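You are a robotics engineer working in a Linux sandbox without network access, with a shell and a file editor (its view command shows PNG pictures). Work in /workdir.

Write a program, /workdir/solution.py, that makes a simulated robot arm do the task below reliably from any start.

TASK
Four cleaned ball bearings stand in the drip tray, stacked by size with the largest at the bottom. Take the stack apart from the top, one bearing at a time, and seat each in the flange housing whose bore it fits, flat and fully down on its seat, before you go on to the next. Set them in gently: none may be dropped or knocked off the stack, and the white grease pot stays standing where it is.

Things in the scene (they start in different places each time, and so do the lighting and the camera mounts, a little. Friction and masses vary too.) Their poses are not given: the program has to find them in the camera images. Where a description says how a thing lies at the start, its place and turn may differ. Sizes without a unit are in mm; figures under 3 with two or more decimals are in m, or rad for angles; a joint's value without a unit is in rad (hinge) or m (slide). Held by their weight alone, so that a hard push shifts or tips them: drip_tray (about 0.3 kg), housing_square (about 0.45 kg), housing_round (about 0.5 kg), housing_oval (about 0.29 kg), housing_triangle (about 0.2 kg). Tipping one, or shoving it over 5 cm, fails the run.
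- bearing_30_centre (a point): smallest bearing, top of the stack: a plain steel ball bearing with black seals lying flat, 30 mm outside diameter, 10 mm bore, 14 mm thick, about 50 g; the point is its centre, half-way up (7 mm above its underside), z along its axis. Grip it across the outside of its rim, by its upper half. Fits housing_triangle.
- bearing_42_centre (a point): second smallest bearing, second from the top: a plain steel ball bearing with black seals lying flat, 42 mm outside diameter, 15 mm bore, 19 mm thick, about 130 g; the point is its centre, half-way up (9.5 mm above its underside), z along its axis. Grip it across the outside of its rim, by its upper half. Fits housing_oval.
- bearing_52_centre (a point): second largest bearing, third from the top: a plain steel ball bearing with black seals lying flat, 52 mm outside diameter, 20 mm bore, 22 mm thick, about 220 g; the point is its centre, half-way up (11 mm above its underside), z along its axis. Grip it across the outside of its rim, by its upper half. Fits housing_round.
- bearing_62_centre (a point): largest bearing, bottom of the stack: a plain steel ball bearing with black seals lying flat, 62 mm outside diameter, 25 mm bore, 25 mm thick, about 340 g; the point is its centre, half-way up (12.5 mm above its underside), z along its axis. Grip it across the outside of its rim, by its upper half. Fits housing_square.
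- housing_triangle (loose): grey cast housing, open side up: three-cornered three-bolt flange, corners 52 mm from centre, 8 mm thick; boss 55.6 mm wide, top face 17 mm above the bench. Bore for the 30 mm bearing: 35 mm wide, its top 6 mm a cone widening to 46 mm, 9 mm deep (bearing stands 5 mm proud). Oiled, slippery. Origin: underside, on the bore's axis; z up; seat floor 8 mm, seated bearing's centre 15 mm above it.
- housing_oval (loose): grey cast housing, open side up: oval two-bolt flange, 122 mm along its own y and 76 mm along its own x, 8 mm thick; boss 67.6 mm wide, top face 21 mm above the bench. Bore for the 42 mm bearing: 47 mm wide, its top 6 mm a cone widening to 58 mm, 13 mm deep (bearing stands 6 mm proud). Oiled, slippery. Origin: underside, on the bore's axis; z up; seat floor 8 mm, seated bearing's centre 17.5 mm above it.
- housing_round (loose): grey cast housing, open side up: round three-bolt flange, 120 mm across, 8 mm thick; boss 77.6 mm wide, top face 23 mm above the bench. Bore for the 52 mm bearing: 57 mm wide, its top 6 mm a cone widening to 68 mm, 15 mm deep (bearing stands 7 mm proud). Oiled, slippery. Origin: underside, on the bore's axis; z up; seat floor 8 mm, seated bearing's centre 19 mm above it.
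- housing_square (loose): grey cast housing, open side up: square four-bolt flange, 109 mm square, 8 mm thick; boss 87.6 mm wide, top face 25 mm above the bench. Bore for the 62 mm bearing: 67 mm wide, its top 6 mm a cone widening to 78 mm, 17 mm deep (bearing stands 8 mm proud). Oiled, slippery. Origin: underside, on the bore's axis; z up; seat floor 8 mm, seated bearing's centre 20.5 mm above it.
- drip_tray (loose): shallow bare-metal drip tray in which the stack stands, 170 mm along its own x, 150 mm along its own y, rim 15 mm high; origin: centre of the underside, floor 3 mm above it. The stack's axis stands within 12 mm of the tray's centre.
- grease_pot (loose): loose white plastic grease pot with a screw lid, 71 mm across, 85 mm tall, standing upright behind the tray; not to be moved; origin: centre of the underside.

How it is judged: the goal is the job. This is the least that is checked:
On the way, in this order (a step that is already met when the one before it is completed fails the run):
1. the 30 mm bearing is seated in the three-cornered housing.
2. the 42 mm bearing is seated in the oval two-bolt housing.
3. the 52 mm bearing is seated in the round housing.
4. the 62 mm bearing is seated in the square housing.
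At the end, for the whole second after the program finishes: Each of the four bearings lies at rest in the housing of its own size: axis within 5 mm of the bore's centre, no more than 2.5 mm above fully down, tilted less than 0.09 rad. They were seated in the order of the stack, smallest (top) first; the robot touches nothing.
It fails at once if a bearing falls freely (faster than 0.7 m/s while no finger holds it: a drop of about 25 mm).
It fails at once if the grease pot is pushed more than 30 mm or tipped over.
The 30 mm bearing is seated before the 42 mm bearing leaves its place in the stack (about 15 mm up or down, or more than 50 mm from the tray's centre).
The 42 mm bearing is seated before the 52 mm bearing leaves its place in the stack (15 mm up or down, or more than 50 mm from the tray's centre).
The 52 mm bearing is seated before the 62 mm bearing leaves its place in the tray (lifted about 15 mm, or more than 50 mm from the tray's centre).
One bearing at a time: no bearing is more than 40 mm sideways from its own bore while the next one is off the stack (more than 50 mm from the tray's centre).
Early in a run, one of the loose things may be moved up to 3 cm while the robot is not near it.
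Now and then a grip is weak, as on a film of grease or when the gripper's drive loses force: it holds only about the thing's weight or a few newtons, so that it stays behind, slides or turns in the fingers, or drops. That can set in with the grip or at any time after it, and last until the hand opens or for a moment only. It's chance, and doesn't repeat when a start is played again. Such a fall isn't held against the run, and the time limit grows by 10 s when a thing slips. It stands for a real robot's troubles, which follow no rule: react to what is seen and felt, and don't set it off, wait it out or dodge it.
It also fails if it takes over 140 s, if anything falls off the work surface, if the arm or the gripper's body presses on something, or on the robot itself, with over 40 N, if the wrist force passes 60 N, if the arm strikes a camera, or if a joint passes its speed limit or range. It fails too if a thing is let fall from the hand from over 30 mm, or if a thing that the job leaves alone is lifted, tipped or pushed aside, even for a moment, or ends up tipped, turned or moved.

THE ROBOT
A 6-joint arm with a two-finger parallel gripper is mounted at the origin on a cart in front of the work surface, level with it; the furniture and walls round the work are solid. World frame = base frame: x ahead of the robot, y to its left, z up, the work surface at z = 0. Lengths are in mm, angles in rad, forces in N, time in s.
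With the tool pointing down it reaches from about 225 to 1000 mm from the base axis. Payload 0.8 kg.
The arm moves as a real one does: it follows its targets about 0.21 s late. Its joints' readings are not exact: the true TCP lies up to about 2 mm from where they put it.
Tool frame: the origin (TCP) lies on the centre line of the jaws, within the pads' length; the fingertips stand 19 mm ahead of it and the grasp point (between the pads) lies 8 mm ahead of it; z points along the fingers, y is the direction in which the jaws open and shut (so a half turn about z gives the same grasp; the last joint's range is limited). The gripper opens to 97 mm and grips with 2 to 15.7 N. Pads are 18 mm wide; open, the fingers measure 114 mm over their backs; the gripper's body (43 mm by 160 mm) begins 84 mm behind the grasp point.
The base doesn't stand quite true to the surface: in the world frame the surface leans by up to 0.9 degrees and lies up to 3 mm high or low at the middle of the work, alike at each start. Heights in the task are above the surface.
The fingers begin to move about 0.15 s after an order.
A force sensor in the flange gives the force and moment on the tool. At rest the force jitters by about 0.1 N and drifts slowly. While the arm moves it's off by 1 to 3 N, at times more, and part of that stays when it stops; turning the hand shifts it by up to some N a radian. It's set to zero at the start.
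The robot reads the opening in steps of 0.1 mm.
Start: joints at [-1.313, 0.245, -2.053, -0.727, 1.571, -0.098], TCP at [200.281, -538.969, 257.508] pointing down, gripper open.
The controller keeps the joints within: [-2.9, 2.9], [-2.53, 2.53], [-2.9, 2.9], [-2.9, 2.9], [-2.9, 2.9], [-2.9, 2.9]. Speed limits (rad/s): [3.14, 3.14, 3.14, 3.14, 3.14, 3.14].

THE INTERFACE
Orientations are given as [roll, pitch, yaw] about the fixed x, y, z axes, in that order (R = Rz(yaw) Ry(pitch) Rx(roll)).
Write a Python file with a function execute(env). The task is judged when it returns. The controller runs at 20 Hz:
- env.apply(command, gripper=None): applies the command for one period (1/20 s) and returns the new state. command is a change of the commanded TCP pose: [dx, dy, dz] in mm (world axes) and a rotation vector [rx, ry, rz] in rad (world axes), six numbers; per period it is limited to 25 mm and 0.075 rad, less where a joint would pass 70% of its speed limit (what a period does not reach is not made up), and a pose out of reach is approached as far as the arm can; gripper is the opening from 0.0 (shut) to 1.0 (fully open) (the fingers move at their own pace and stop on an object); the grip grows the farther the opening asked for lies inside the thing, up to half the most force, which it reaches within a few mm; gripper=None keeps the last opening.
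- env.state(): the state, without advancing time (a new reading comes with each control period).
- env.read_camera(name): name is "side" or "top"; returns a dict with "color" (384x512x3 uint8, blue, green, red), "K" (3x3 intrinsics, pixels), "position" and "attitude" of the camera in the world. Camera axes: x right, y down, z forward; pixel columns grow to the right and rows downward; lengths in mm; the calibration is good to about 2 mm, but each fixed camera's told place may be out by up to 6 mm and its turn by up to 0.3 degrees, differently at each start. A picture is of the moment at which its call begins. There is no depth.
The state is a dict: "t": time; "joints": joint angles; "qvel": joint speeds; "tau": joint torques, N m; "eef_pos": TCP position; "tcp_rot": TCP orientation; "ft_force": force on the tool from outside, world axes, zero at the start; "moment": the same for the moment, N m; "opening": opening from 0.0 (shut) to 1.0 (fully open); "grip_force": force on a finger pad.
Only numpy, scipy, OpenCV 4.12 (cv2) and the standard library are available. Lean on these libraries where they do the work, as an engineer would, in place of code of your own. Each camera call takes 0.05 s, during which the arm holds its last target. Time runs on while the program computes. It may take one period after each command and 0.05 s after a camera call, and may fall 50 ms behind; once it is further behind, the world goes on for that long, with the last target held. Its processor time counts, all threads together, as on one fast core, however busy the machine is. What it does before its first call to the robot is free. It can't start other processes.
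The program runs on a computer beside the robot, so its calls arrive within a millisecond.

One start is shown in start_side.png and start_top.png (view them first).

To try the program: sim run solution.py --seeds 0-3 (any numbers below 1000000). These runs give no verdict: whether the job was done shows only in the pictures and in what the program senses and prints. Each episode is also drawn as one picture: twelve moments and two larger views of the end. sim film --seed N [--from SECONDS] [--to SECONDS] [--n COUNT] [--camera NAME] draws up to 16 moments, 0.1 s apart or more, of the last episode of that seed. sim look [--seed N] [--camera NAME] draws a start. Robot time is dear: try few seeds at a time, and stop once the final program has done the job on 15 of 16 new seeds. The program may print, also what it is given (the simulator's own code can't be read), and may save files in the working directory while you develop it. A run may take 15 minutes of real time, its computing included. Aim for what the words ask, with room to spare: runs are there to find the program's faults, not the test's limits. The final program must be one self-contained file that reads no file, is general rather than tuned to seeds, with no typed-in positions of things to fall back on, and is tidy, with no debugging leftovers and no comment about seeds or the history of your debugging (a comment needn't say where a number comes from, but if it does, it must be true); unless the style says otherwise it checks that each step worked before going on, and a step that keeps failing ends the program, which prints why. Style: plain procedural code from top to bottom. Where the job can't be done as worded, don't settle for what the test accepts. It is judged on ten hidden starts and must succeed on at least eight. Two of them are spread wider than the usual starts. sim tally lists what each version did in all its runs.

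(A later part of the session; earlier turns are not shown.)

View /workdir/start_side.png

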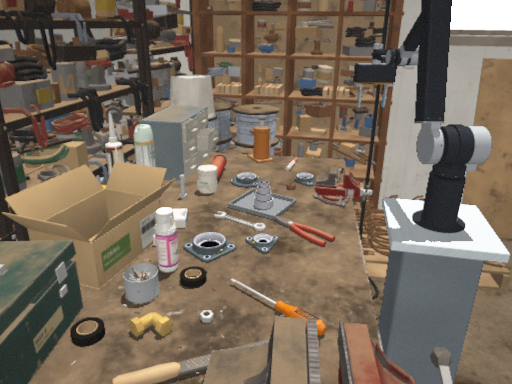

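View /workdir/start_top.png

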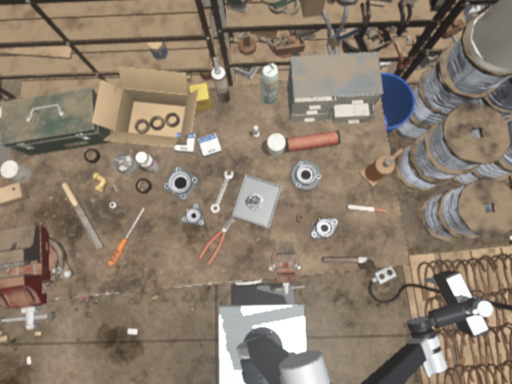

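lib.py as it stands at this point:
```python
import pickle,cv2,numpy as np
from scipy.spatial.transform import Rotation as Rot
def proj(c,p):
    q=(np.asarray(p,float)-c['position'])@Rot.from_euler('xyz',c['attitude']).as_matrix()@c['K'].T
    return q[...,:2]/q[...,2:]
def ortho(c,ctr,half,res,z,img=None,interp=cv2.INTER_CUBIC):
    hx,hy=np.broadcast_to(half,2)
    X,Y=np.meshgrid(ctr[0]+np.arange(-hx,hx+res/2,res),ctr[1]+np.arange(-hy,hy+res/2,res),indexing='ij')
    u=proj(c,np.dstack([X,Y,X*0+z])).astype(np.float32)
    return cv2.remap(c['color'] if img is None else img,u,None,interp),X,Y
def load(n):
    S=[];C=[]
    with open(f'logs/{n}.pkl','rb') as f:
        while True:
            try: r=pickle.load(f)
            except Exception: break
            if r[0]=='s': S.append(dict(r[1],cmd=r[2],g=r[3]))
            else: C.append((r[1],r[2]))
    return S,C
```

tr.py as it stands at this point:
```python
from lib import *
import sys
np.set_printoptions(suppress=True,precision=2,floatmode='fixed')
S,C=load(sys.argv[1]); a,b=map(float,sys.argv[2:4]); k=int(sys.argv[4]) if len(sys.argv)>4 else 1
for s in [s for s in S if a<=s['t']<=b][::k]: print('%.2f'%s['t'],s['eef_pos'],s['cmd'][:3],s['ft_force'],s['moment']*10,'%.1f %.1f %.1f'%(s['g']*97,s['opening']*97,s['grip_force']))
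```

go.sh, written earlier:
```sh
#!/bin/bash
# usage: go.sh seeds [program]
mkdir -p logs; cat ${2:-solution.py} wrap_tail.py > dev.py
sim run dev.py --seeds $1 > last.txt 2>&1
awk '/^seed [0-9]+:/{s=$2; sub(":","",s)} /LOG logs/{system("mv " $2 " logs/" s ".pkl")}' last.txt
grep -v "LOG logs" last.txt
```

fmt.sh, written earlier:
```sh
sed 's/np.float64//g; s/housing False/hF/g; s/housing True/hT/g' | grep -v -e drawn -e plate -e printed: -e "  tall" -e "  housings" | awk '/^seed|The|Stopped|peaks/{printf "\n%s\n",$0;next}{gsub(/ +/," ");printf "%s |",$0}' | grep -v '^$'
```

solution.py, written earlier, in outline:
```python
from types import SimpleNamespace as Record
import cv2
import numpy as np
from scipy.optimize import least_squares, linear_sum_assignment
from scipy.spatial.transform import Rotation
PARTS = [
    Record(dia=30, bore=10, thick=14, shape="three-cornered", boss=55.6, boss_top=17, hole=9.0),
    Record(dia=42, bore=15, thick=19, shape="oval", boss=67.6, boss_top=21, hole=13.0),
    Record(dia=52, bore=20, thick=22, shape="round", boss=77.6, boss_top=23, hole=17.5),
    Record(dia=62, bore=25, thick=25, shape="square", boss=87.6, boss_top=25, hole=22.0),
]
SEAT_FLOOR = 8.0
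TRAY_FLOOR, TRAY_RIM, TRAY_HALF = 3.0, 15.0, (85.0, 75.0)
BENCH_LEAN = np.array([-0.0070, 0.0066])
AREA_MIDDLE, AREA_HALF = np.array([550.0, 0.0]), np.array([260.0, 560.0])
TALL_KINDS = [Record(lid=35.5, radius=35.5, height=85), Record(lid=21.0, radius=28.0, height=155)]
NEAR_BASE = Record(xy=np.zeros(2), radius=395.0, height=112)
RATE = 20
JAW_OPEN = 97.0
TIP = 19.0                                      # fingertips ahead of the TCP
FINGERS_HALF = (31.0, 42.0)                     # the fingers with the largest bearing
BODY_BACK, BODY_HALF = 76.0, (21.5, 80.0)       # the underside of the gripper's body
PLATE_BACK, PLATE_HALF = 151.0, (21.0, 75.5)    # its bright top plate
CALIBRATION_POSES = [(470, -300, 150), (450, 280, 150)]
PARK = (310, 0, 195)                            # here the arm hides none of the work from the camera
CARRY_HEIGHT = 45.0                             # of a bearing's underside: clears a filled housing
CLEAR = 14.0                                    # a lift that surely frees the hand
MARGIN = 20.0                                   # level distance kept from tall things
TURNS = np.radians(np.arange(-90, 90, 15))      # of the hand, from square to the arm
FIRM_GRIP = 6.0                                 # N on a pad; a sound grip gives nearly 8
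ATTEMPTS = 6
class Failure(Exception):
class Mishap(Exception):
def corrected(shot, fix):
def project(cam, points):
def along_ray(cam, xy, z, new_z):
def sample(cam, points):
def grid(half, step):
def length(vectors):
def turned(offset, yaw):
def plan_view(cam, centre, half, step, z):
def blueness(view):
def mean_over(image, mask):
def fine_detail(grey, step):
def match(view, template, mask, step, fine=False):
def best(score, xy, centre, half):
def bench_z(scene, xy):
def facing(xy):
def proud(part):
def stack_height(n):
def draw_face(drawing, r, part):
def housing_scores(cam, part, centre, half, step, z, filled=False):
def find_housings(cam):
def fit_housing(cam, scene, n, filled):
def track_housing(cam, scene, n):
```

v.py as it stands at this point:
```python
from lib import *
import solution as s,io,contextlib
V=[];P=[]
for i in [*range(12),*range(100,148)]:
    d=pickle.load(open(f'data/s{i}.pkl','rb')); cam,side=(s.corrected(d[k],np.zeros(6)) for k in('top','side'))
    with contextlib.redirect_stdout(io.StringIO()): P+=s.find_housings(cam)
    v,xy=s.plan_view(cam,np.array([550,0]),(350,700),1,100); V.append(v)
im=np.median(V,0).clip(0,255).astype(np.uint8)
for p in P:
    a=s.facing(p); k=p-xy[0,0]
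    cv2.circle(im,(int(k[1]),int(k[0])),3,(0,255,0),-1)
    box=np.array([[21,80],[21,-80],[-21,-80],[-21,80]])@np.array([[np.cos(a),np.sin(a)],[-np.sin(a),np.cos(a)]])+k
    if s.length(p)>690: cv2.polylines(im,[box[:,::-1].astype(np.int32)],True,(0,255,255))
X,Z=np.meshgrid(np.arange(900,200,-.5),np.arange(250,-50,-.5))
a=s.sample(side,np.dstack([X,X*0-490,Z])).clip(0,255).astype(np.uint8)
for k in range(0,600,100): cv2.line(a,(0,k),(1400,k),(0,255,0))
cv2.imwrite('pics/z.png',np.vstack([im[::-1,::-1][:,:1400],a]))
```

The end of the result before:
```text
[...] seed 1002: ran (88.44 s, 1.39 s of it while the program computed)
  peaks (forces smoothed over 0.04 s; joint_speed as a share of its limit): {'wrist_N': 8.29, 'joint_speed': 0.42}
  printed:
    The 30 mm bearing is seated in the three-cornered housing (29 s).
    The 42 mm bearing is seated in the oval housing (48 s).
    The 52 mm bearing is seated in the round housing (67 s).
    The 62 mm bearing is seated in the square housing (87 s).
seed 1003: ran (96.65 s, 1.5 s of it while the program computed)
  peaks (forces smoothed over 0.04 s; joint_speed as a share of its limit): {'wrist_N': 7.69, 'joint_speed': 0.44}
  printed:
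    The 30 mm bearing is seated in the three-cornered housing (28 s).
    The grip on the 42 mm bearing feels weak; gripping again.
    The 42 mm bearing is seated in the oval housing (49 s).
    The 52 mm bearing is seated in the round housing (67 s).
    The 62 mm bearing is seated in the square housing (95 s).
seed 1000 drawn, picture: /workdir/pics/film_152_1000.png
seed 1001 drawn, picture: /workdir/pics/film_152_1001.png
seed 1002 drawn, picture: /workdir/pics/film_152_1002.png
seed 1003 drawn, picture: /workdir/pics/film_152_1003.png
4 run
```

```bash
cd /workdir; ./go.sh 1001 debug.py | sh fmt.sh; ./go.sh 1003 debug.py | sh fmt.sh
```

View /workdir/pics/film_152_1001.png

```text
seed 1001: ran (89.13 s, 1.43 s of it while the program computed)
  peaks (forces smoothed over 0.04 s; joint_speed as a share of its limit): {'wrist_N': 7.25, 'joint_speed': 0.42}
 stack [581.5 -12. ] 0.7 | hF [538. 395.5] 0.92 | top 83.1145508477928 | grip 29.0 7.8 | hF [538. 395.5] 0.92 | grip 29.0 7.8 | carry 45.0 | contact [538. 395.5] 0.23 [-0.3 -0.8 4. ] | hT [537.5 394.5] 0.77 | hF [535. 396.5] 0.63 |
    The 30 mm bearing is seated in the three-cornered housing (29 s).
 stack [581.5 -12.5] 0.74 | hF [609. 291.5] 0.92 | grip 41.1 7.9 | hF [609. 291.5] 0.92 | grip 41.1 7.8 | carry 45.0 | contact [609. 291.5] 0.11 [0.1 0.2 4.7] | hT [609. 292.] 0.7 | hF [614.5 300.5] 0.53 |
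    The 42 mm bearing is seated in the oval housing (48 s).
 stack [580. -12.5] 0.86 | hF [ 531.5 -300. ] 0.96 | grip 51.0 7.9 | hF [ 531.5 -300. ] 0.96 | grip 51.5 7.8 | carry 45.0 | contact [ 531.5 -300. ] 0.07 [-0.3 0.9 4.9] | hT [ 531. -299.5] 0.77 | hF [ 527. -303.] 0.43 |
    The 52 mm bearing is seated in the round housing (67 s).
 stack [580. -14.] 0.92 | hF [ 409.5 -458. ] 0.94 | grip 61.4 7.9 | hF [ 409.5 -458. ] 0.95 | grip 61.6 7.8 | carry 45.0 | contact [ 409.5 -458. ] 0.23 [-0. 0.8 3.6] | hT [ 409.5 -458. ] 0.76 | hF [ 406.5 -469.5] 0.36 |
    The 62 mm bearing is seated in the square housing (88 s).
1 run |
seed 1003: ran (87.38 s, 1.38 s of it while the program computed)
  peaks (forces smoothed over 0.04 s; joint_speed as a share of its limit): {'wrist_N': 6.49, 'joint_speed': 0.44}
 stack [ 630. -124.] 0.59 | hF [ 617.5 -332. ] 0.94 | top 83.04045578841868 | grip 29.0 7.9 | hF [ 617.5 -332. ] 0.94 | grip 29.0 7.8 | carry 45.0 | contact [ 617.5 -332. ] -0.09 [-0.8 0.4 3.6] | hT [ 617.5 -331.5] 0.73 | hF [ 620.5 -334.5] 0.68 |
    The 30 mm bearing is seated in the three-cornered housing (28 s).
 stack [ 630.5 -123.5] 0.64 | hF [470. 239.5] 0.91 | grip 41.3 7.8 | hF [470. 239.5] 0.91 | grip 41.3 7.8 | carry 45.0 | contact [470. 239.5] 0.46 [-0.7 -0.2 5.4] | hT [470. 240.] 0.73 | hF [470.5 250. ] 0.53 |
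    The 42 mm bearing is seated in the oval housing (47 s).
 stack [ 629. -123.] 0.83 | hF [ 439. -236.] 0.96 | grip 51.4 7.8 | hF [ 439.5 -234.5] 0.87 | grip 51.4 7.8 | carry 45.0 | contact [ 439.5 -234.5] 0.36 [-0.6 0.4 5.8] | hT [ 440. -235.] 0.76 | hF [ 442.5 -244. ] 0.48 |
    The 52 mm bearing is seated in the round housing (65 s).
 stack [ 629. -124.5] 0.93 | hF [518. 406.] 0.91 | grip 61.5 7.9 | hF [518. 406.] 0.91 | grip 61.5 7.8 | carry 45.0 | contact [518. 406.] 0.3 [-0.5 0.1 4.4] | hT [518. 407.] 0.77 | hF [522. 421.] 0.4 |
    The 62 mm bearing is seated in the square housing (86 s).
1 run |
```

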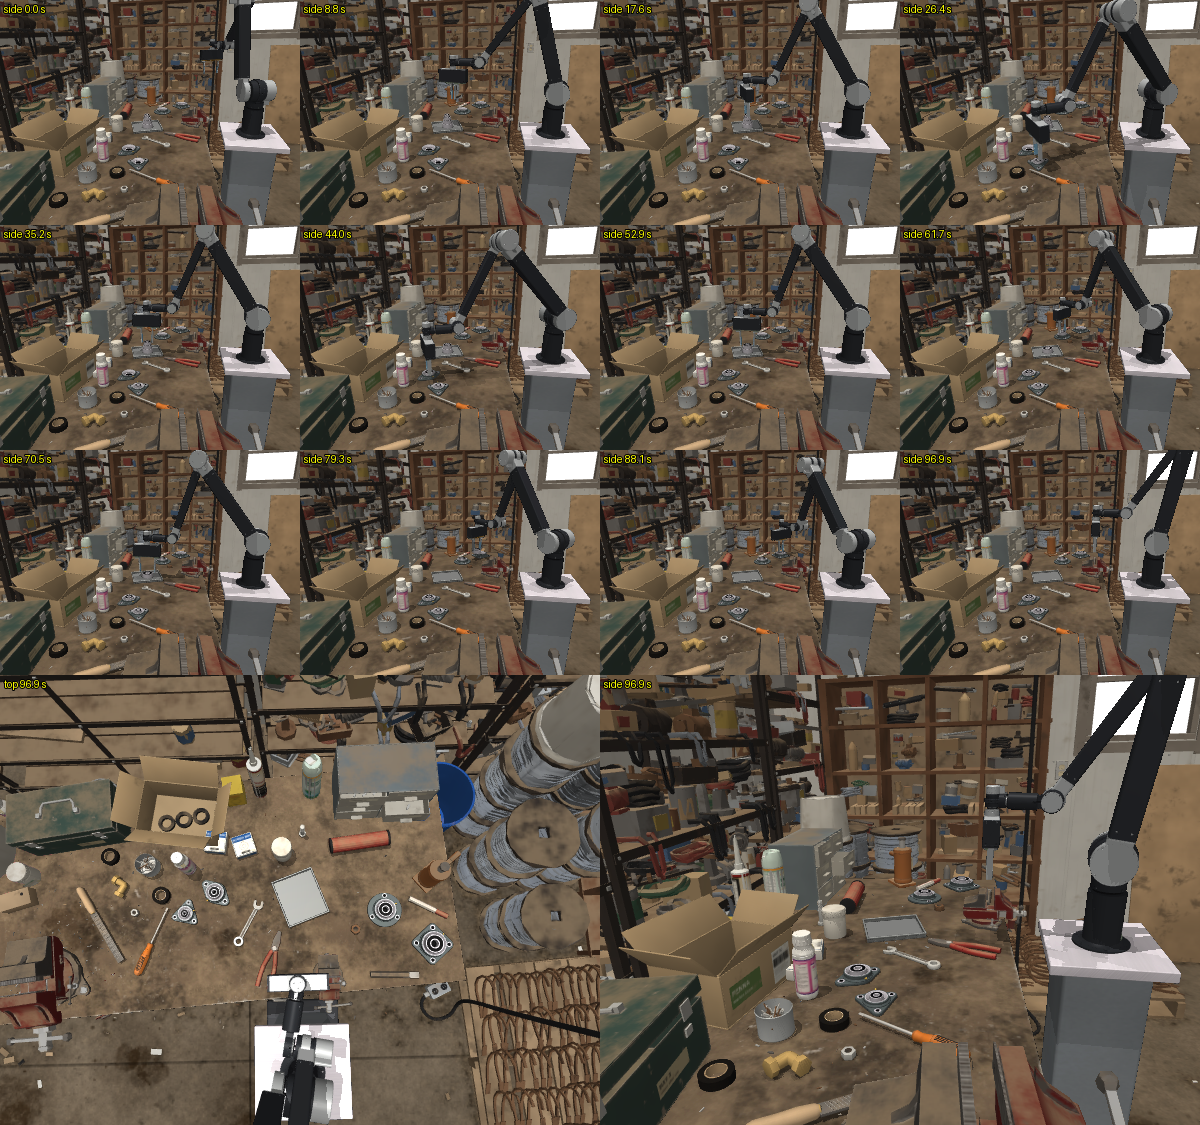

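```bash
cd /workdir; sim run solution.py --seeds 1004-1009 | grep -v -e printed: | sed 's/(forces smoothed.*limit)//'
```

```text
seed 1004: ran (90.1 s, 1.6 s of it while the program computed)
  peaks : {'wrist_N': 7.71, 'joint_speed': 0.42}
    The 30 mm bearing is seated in the three-cornered housing (30 s).
    The 42 mm bearing is seated in the oval housing (50 s).
    The 52 mm bearing is seated in the round housing (70 s).
    The 62 mm bearing is seated in the square housing (89 s).
seed 1005: ran (88.51 s, 1.56 s of it while the program computed)
  peaks : {'wrist_N': 8.16, 'joint_speed': 0.46}
    The 30 mm bearing is seated in the three-cornered housing (30 s).
    The 42 mm bearing is seated in the oval housing (50 s).
    The 52 mm bearing is seated in the round housing (68 s).
    The 62 mm bearing is seated in the square housing (87 s).
seed 1006: ran (105.77 s, 1.62 s of it while the program computed)
  peaks : {'wrist_N': 7.24, 'joint_speed': 0.42}
    The 30 mm bearing is seated in the three-cornered housing (30 s).
    The 42 mm bearing, at 39.4 s: it slipped from the fingers.
    The 42 mm bearing is seated in the oval housing (66 s).
    The 52 mm bearing is seated in the round housing (84 s).
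    The 62 mm bearing is seated in the square housing (104 s).
seed 1007: ran (88.31 s, 1.51 s of it while the program computed)
  peaks : {'wrist_N': 7.21, 'joint_speed': 0.42}
    The 30 mm bearing is seated in the three-cornered housing (29 s).
    The 42 mm bearing is seated in the oval housing (48 s).
    The 52 mm bearing is seated in the round housing (68 s).
    The 62 mm bearing is seated in the square housing (87 s).
seed 1008: ran (88.36 s, 1.56 s of it while the program computed)
  peaks : {'wrist_N': 6.89, 'joint_speed': 0.42}
    The 30 mm bearing is seated in the three-cornered housing (28 s).
    The 42 mm bearing is seated in the oval housing (47 s).
    The 52 mm bearing is seated in the round housing (66 s).
    The 62 mm bearing is seated in the square housing (87 s).
seed 1009: ran (87.33 s, 1.58 s of it while the program computed)
  peaks : {'wrist_N': 7.5, 'joint_speed': 0.46}
    The grip on the 30 mm bearing feels weak; gripping again.
    The 30 mm bearing is seated in the three-cornered housing (30 s).
    The 42 mm bearing is seated in the oval housing (49 s).
    The 52 mm bearing is seated in the round housing (67 s).
    The 62 mm bearing is seated in the square housing (86 s).
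seed 1004 drawn, picture: /workdir/pics/film_160_1004.png
seed 1005 drawn, picture: /workdir/pics/film_160_1005.png
seed 1006 drawn, picture: /workdir/pics/film_160_1006.png
seed 1007 drawn, picture: /workdir/pics/film_160_1007.png
seed 1008 drawn, picture: /workdir/pics/film_160_1008.png
seed 1009 drawn, picture: /workdir/pics/film_160_1009.png
6 run
```

```bash
cd /workdir; sim run solution.py --seeds 1010-1015 | grep -v -e printed: -e drawn | sed 's/(forces smoothed.*limit)//'
python3 - <<'E'
import cv2,glob,numpy as np,os
T=[]
for k in range(1000,1016):
    f=sorted(glob.glob(f'pics/film_*_{k}.png'),key=lambda f:int(f.split('_')[1]))[0]
    a=cv2.imread(f); t=cv2.resize(a[820:1000,140:470],None,fx=1.5,fy=1.5,interpolation=2); u=cv2.resize(a[865:1035,740:1070],None,fx=1.5,fy=1.5,interpolation=2)
    cv2.putText(t,str(k),(3,262),0,.7,(0,255,255),2); T.append(np.vstack([t,u]))
cv2.imwrite('pics/z.png',np.vstack([np.hstack(T[i*4:i*4+4]) for i in range(4)]))
E
```

View /workdir/pics/z.png

```text
seed 1010: ran (85.97 s, 1.42 s of it while the program computed)
  peaks : {'wrist_N': 8.4, 'joint_speed': 0.42}
    The 30 mm bearing is seated in the three-cornered housing (28 s).
    The 42 mm bearing is seated in the oval housing (47 s).
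    The 52 mm bearing is seated in the round housing (65 s).
    The 62 mm bearing is seated in the square housing (85 s).
seed 1011: ran (104.74 s, 1.59 s of it while the program computed)
  peaks : {'wrist_N': 7.74, 'joint_speed': 0.42}
    The 30 mm bearing is seated in the three-cornered housing (28 s).
    The 42 mm bearing, at 38.1 s: it slipped from the fingers.
    The 42 mm bearing is seated in the oval housing (64 s).
    The 52 mm bearing is seated in the round housing (84 s).
    The 62 mm bearing is seated in the square housing (103 s).
seed 1012: ran (90.14 s, 1.59 s of it while the program computed)
  peaks : {'wrist_N': 8.17, 'joint_speed': 0.42}
    The 30 mm bearing is seated in the three-cornered housing (29 s).
    The 42 mm bearing is seated in the oval housing (48 s).
    The 52 mm bearing is seated in the round housing (69 s).
    The 62 mm bearing is seated in the square housing (89 s).
seed 1013: ran (88.48 s, 1.43 s of it while the program computed)
  peaks : {'wrist_N': 8.96, 'joint_speed': 0.43}
    The 30 mm bearing is seated in the three-cornered housing (28 s).
    The 42 mm bearing is seated in the oval housing (46 s).
    The 52 mm bearing is seated in the round housing (66 s).
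    The 62 mm bearing is seated in the square housing (87 s).
seed 1014: ran (89.74 s, 1.54 s of it while the program computed)
  peaks : {'wrist_N': 6.99, 'joint_speed': 0.42}
    The 30 mm bearing is seated in the three-cornered housing (30 s).
    The 42 mm bearing is seated in the oval housing (49 s).
    The 52 mm bearing is seated in the round housing (69 s).
    The 62 mm bearing is seated in the square housing (88 s).
seed 1015: ran (103.32 s, 1.52 s of it while the program computed)
  peaks : {'wrist_N': 6.65, 'joint_speed': 0.42}
    The 30 mm bearing is seated in the three-cornered housing (29 s).
    The 42 mm bearing is seated in the oval housing (47 s).
    The 52 mm bearing is seated in the round housing (67 s).
    The 62 mm bearing, at 76.6 s: it slipped from the fingers.
    The 62 mm bearing is seated in the square housing (102 s).
6 run
```

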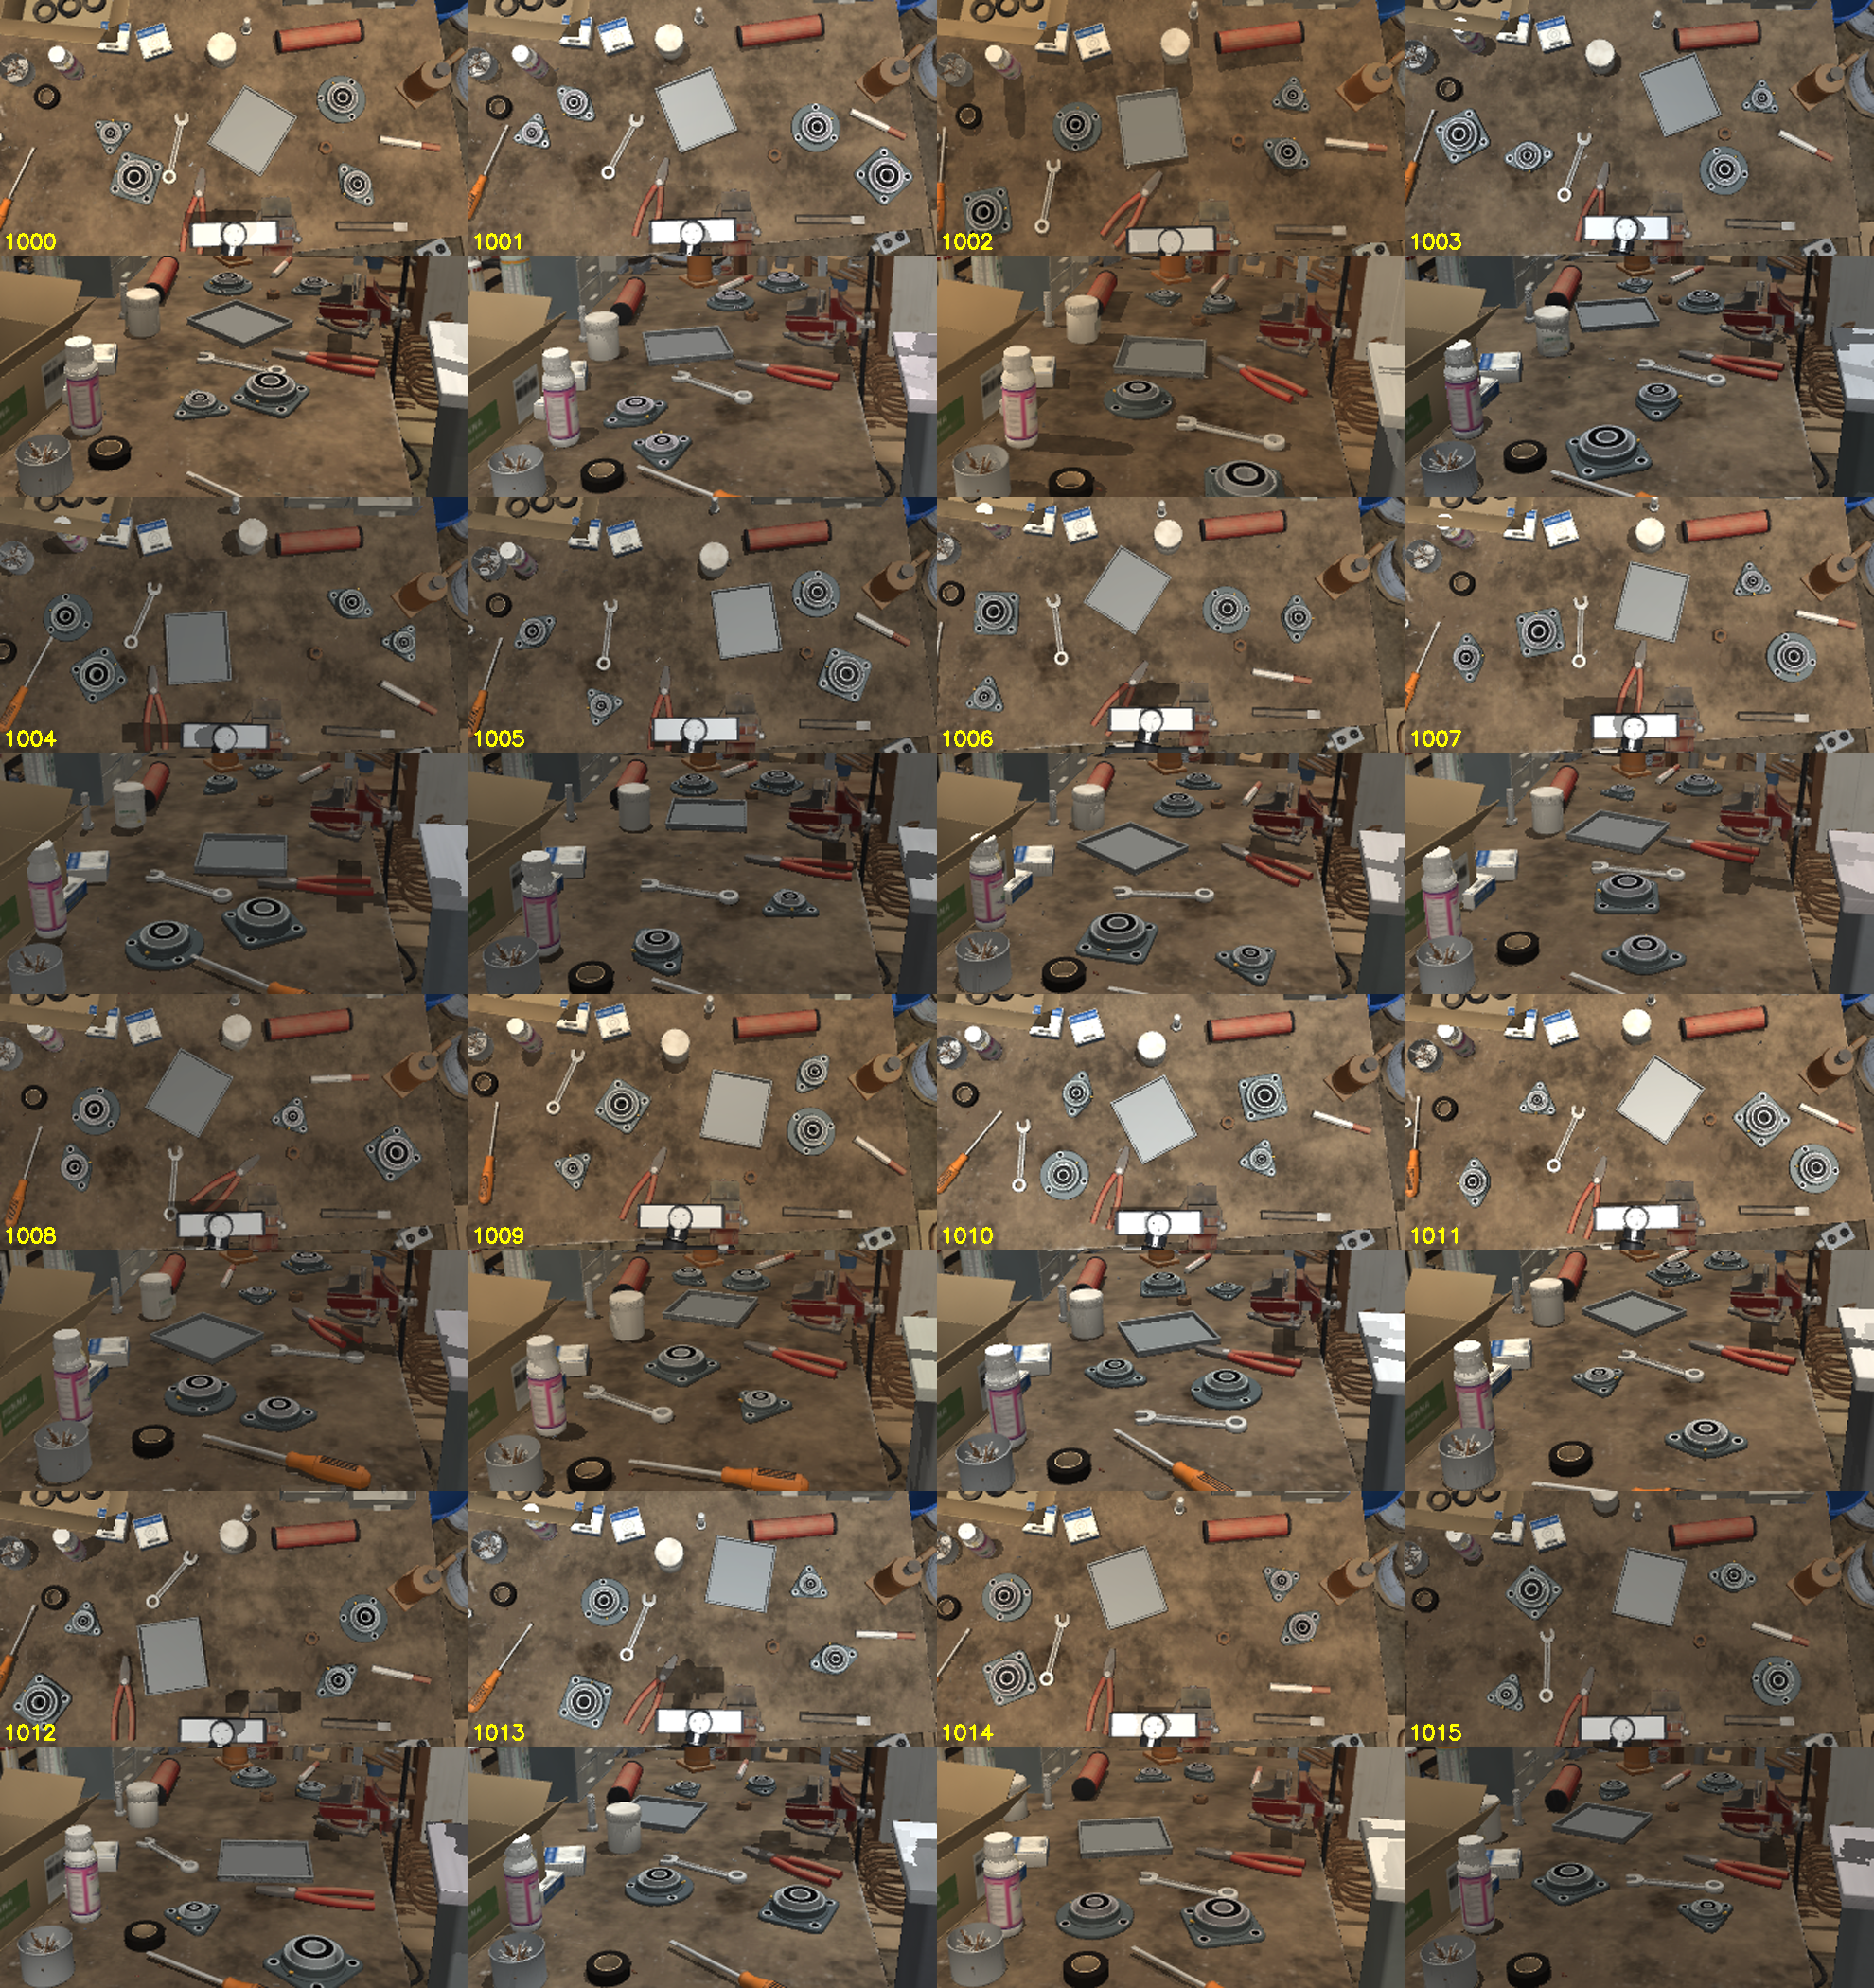

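```bash
cd /workdir; rm -f pics/part_*; sim film --seed 1006 --from 38.6 --to 40.6 --n 4 --camera side; sim film --seed 1011 --from 37.3 --to 39.3 --n 4 --camera side; sim film --seed 1015 --from 75.8 --to 77.8 --n 4 --camera side; python3 -c "
import cv2,glob,numpy as np
T=[]
for f in sorted(glob.glob('pics/part_*'),key=lambda f:f[-8:]):
    a=cv2.imread(f); print(f,a.shape); T.append(a)
cv2.imwrite('pics/z.png',np.vstack(T))"; sim tally solution.py | tail -25
```

View /workdir/pics/z.png

```text
picture: /workdir/pics/part_0_1006.png
picture: /workdir/pics/part_1_1011.png
picture: /workdir/pics/part_2_1015.png
pics/part_0_1006.png (900, 1200, 3)
pics/part_1_1011.png (900, 1200, 3)
pics/part_2_1015.png (900, 1200, 3)
versions 1-18: 138 runs
version 19, dev.py: 1 runs, on seeds 129; peak wrist force 8 N, highest fall 1 mm, largest shift of a thing to be left alone 0 mm
version 20, dev.py: 1 runs, on seeds 135; peak wrist force 8 N, highest fall 4 mm, largest shift of a thing to be left alone 0 mm
version 21, dev.py: 1 runs, on seeds 146; peak wrist force 8 N, highest fall 2 mm, largest shift of a thing to be left alone 0 mm
version 22, dev.py: 1 runs, on seeds 135; peak wrist force 8 N, highest fall 1 mm, largest shift of a thing to be left alone 0 mm
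version 23, dev.py: 1 runs, on seeds 12; peak wrist force 10 N, highest fall 2 mm, largest shift of a thing to be left alone 0 mm
version 24, dev.py: 1 runs, on seeds 13; peak wrist force 9 N, highest fall 0 mm, largest shift of a thing to be left alone 0 mm
version 25, dev.py: 1 runs, on seeds 13; peak wrist force 9 N, highest fall 0 mm, largest shift of a thing to be left alone 0 mm
version 26, dev.py: 1 runs, on seeds 14; peak wrist force 8 N, highest fall 1 mm, largest shift of a thing to be left alone 4 mm
version 27, dev.py: 1 runs, on seeds 13; peak wrist force 10 N, highest fall 3 mm, largest shift of a thing to be left alone 0 mm
version 28, dev.py: 1 runs, on seeds 13; peak wrist force 9 N, highest fall 2 mm, largest shift of a thing to be left alone 0 mm
version 29, solution.py as it stands: 16 runs, on seeds 1000-1015; peak wrist force 9 N, highest fall 0 mm, largest shift of a thing to be left alone 0 mm
version 30, dev.py: 2 runs, on seeds 1001,1003; peak wrist force 7 N, highest fall 0 mm, largest shift of a thing to be left alone 0 mm
```

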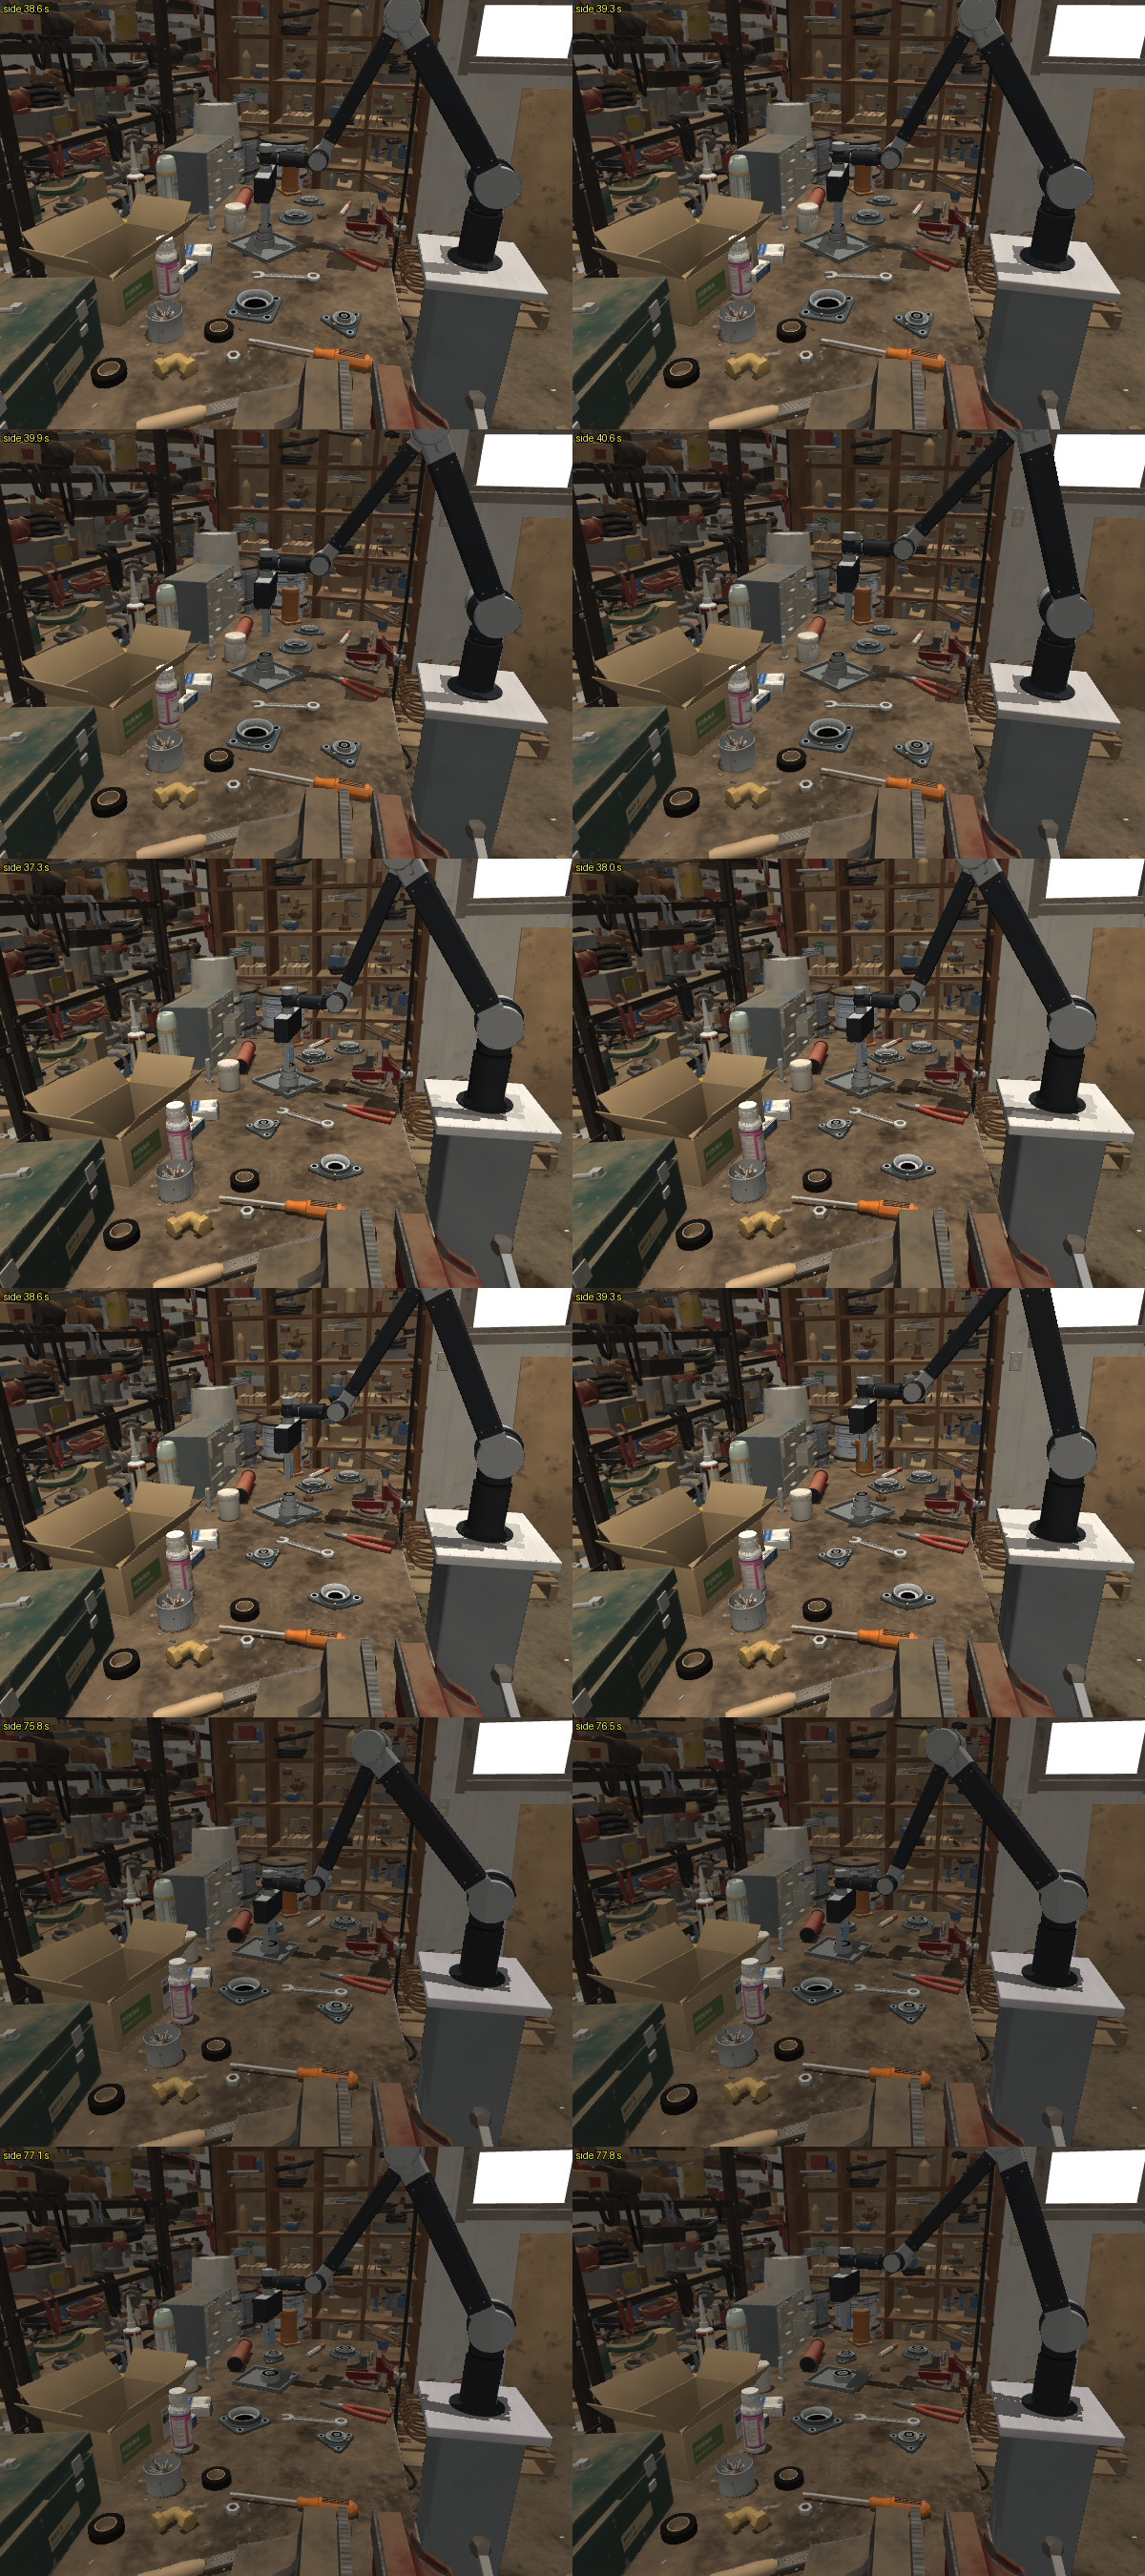

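```bash
cd /workdir; cat > v.py <<'E'
from lib import *
import solution as s
S,C=load(14)
for q,c in C:
    if abs(q['eef_pos'][0]-310)<5: print(round(q['t'],1),s.find_tray(s.corrected(c,np.zeros(6))))
E
python3 v.py; python3 tr.py 14 38.5 45 4; sim tally | head -3
```

```text
6.7 [662.  36.]
6.8 [662.  34.]
30.4 [662.  34.]
53.6 [666.  36.]
72.0 [666.  36.]
94.4 [666.  36.]
38.51 [626.11 -40.45  49.09] [0.00 0.00 0.00] [ 1.20  1.19 -0.19] [-0.02 -0.01 -0.14] 50.0 47.5 0.0
38.71 [626.12 -40.52  49.21] [-0.03  0.00 -3.08] [ 1.43  0.77 -0.03] [-0.10 -0.10 -0.08] 50.0 50.0 0.0
38.91 [627.25 -40.69  48.99] [0.00 0.00 0.00] [0.22 1.37 0.07] [-0.25 -0.10 -0.19] 50.0 50.0 0.0
39.11 [626.41 -40.56  42.93] [0.00 0.00 0.00] [ 0.93  0.51 -0.43] [-0.13  0.05 -0.07] 50.0 50.0 0.0
39.31 [626.05 -40.51  40.92] [0.00 0.00 0.00] [1.49 0.75 0.44] [-0.18  0.23 -0.17] 50.0 50.0 0.0
39.51 [625.97 -40.49  40.45] [ 0.00  0.00 -0.60] [1.30 0.81 0.43] [-0.11  0.34 -0.30] 50.0 50.0 0.0
39.71 [625.94 -40.49  39.49] [ 0.00  0.00 -0.60] [1.66 0.82 0.29] [-0.11  0.18 -0.13] 50.0 50.0 0.0
39.91 [625.79 -40.47  37.17] [ 0.00  0.00 -0.60] [ 1.18  0.98 -0.19] [-0.01 -0.05 -0.09] 50.0 50.0 0.0
40.11 [625.66 -40.45  34.74] [ 0.00  0.00 -0.60] [0.21 0.67 0.23] [-0.03  0.05 -0.10] 50.0 50.0 0.0
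40.31 [625.52 -40.42  32.31] [0.00 0.00 0.00] [0.62 1.30 0.02] [-0.18  0.17 -0.09] 50.0 50.0 0.0
40.51 [625.56 -40.44  31.39] [0.00 0.00 0.67] [-0.93  1.40  4.06] [ 0.15  5.21 -0.20] 50.0 50.0 1.9
40.76 [625.56 -40.45  31.39] [0.00 0.00 0.00] [-1.04  1.47  3.89] [ 0.24  5.46 -0.08] 47.0 50.0 1.9
40.96 [625.56 -40.48  31.39] [0.00 0.00 0.00] [-0.69  1.06  3.51] [-0.67  4.45 -0.09] 41.0 46.3 1.6
41.16 [625.57 -40.49  31.39] [0.00 0.00 0.00] [-0.27  1.14  2.46] [-0.57  3.54 -0.22] 35.0 40.4 1.4
41.36 [625.71 -40.46  31.44] [0.00 0.00 0.00] [ 0.72  1.45 -0.12] [-0.31  0.79 -0.33] 29.0 34.3 0.3
41.56 [626.50 -40.58  31.83] [0.00 0.00 0.00] [ 0.82  1.21 -0.75] [ 0.12  0.11 -0.23] 23.0 28.7 7.9
41.76 [626.50 -40.58  31.83] [0.00 0.00 0.00] [ 1.08  1.12 -0.32] [-0.27 -0.07 -0.35] 18.5 29.2 2.7
41.96 [626.50 -40.58  31.83] [0.00 0.00 0.00] [ 1.17  1.20 -0.61] [-0.13  0.14 -0.21] 18.5 29.2 2.5
42.16 [626.41 -40.56  31.77] [0.00 0.00 0.00] [ 1.18  1.26 -0.40] [-0.25 -0.42 -0.23] 40.0 29.2 2.5
42.36 [626.35 -40.56  31.72] [0.00 0.00 0.00] [ 1.41  1.21 -0.47] [-0.02 -0.04 -0.29] 40.0 39.6 0.0
42.56 [626.36 -40.56  31.72] [0.00 0.00 0.00] [ 1.15  1.07 -0.40] [-0.12 -0.02 -0.23] 37.0 40.0 0.0
42.76 [626.36 -40.56  31.72] [0.00 0.00 0.00] [ 1.25  1.10 -0.56] [-0.06  0.01 -0.23] 31.0 36.3 0.0
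42.96 [626.36 -40.55  31.72] [0.00 0.00 0.00] [ 1.07  1.19 -0.58] [-0.07 -0.20 -0.45] 25.0 30.4 0.0
43.16 [626.36 -40.55  31.72] [0.00 0.00 0.00] [ 1.18  1.07 -0.24] [-0.02  0.10 -0.38] 19.0 28.7 7.9
43.36 [626.36 -40.55  31.72] [0.00 0.00 0.00] [ 0.94  1.06 -0.27] [-0.10  0.12 -0.32] 19.0 28.7 7.8
43.56 [626.35 -40.56  31.72] [0.00 0.00 4.33] [ 1.24  0.91 -0.11] [-0.07 -0.17 -0.09] 19.0 28.7 7.9
43.76 [624.92 -40.34  36.39] [0.00 0.00 9.85] [ 0.67  0.78 -1.89] [-0.06 -0.05 -0.14] 19.0 28.7 7.8
43.96 [625.83 -40.47  69.31] [0.00 0.00 6.54] [ 0.38  1.00 -2.50] [ 0.06 -0.19 -0.08] 19.0 28.7 7.8
44.16 [625.69 -40.44  99.35] [0.00 0.00 0.00] [ 1.57  0.83 -0.80] [-0.12  0.00 -0.26] 19.0 28.7 7.8
44.36 [625.76 -40.47 108.83] [-0.47 -1.62  0.00] [ 0.51  1.05 -0.90] [-0.21 -0.08 -0.08] 19.0 28.7 7.8
44.56 [625.69 -41.62 110.72] [-1.56 -5.34  0.00] [ 0.85  1.64 -1.85] [ 0.33 -0.11 -0.23] 19.0 28.7 7.8
44.76 [624.16 -58.26 113.15] [-2.39 -8.19  0.00] [ 0.97  1.68 -1.41] [-0.08 -0.37 -0.07] 19.0 28.7 7.8
44.96 [616.22 -86.44 113.16] [ -2.97 -10.16   0.00] [-1.52  1.74  0.41] [-0.11 -0.09 -0.33] 19.0 28.7 7.8
versions 1-18: 138 runs
version 19, dev.py: 1 runs, on seeds 129; peak wrist force 8 N, highest fall 1 mm, largest shift of a thing to be left alone 0 mm
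version 20, dev.py: 1 runs, on seeds 135; peak wrist force 8 N, highest fall 4 mm, largest shift of a thing to be left alone 0 mm
```

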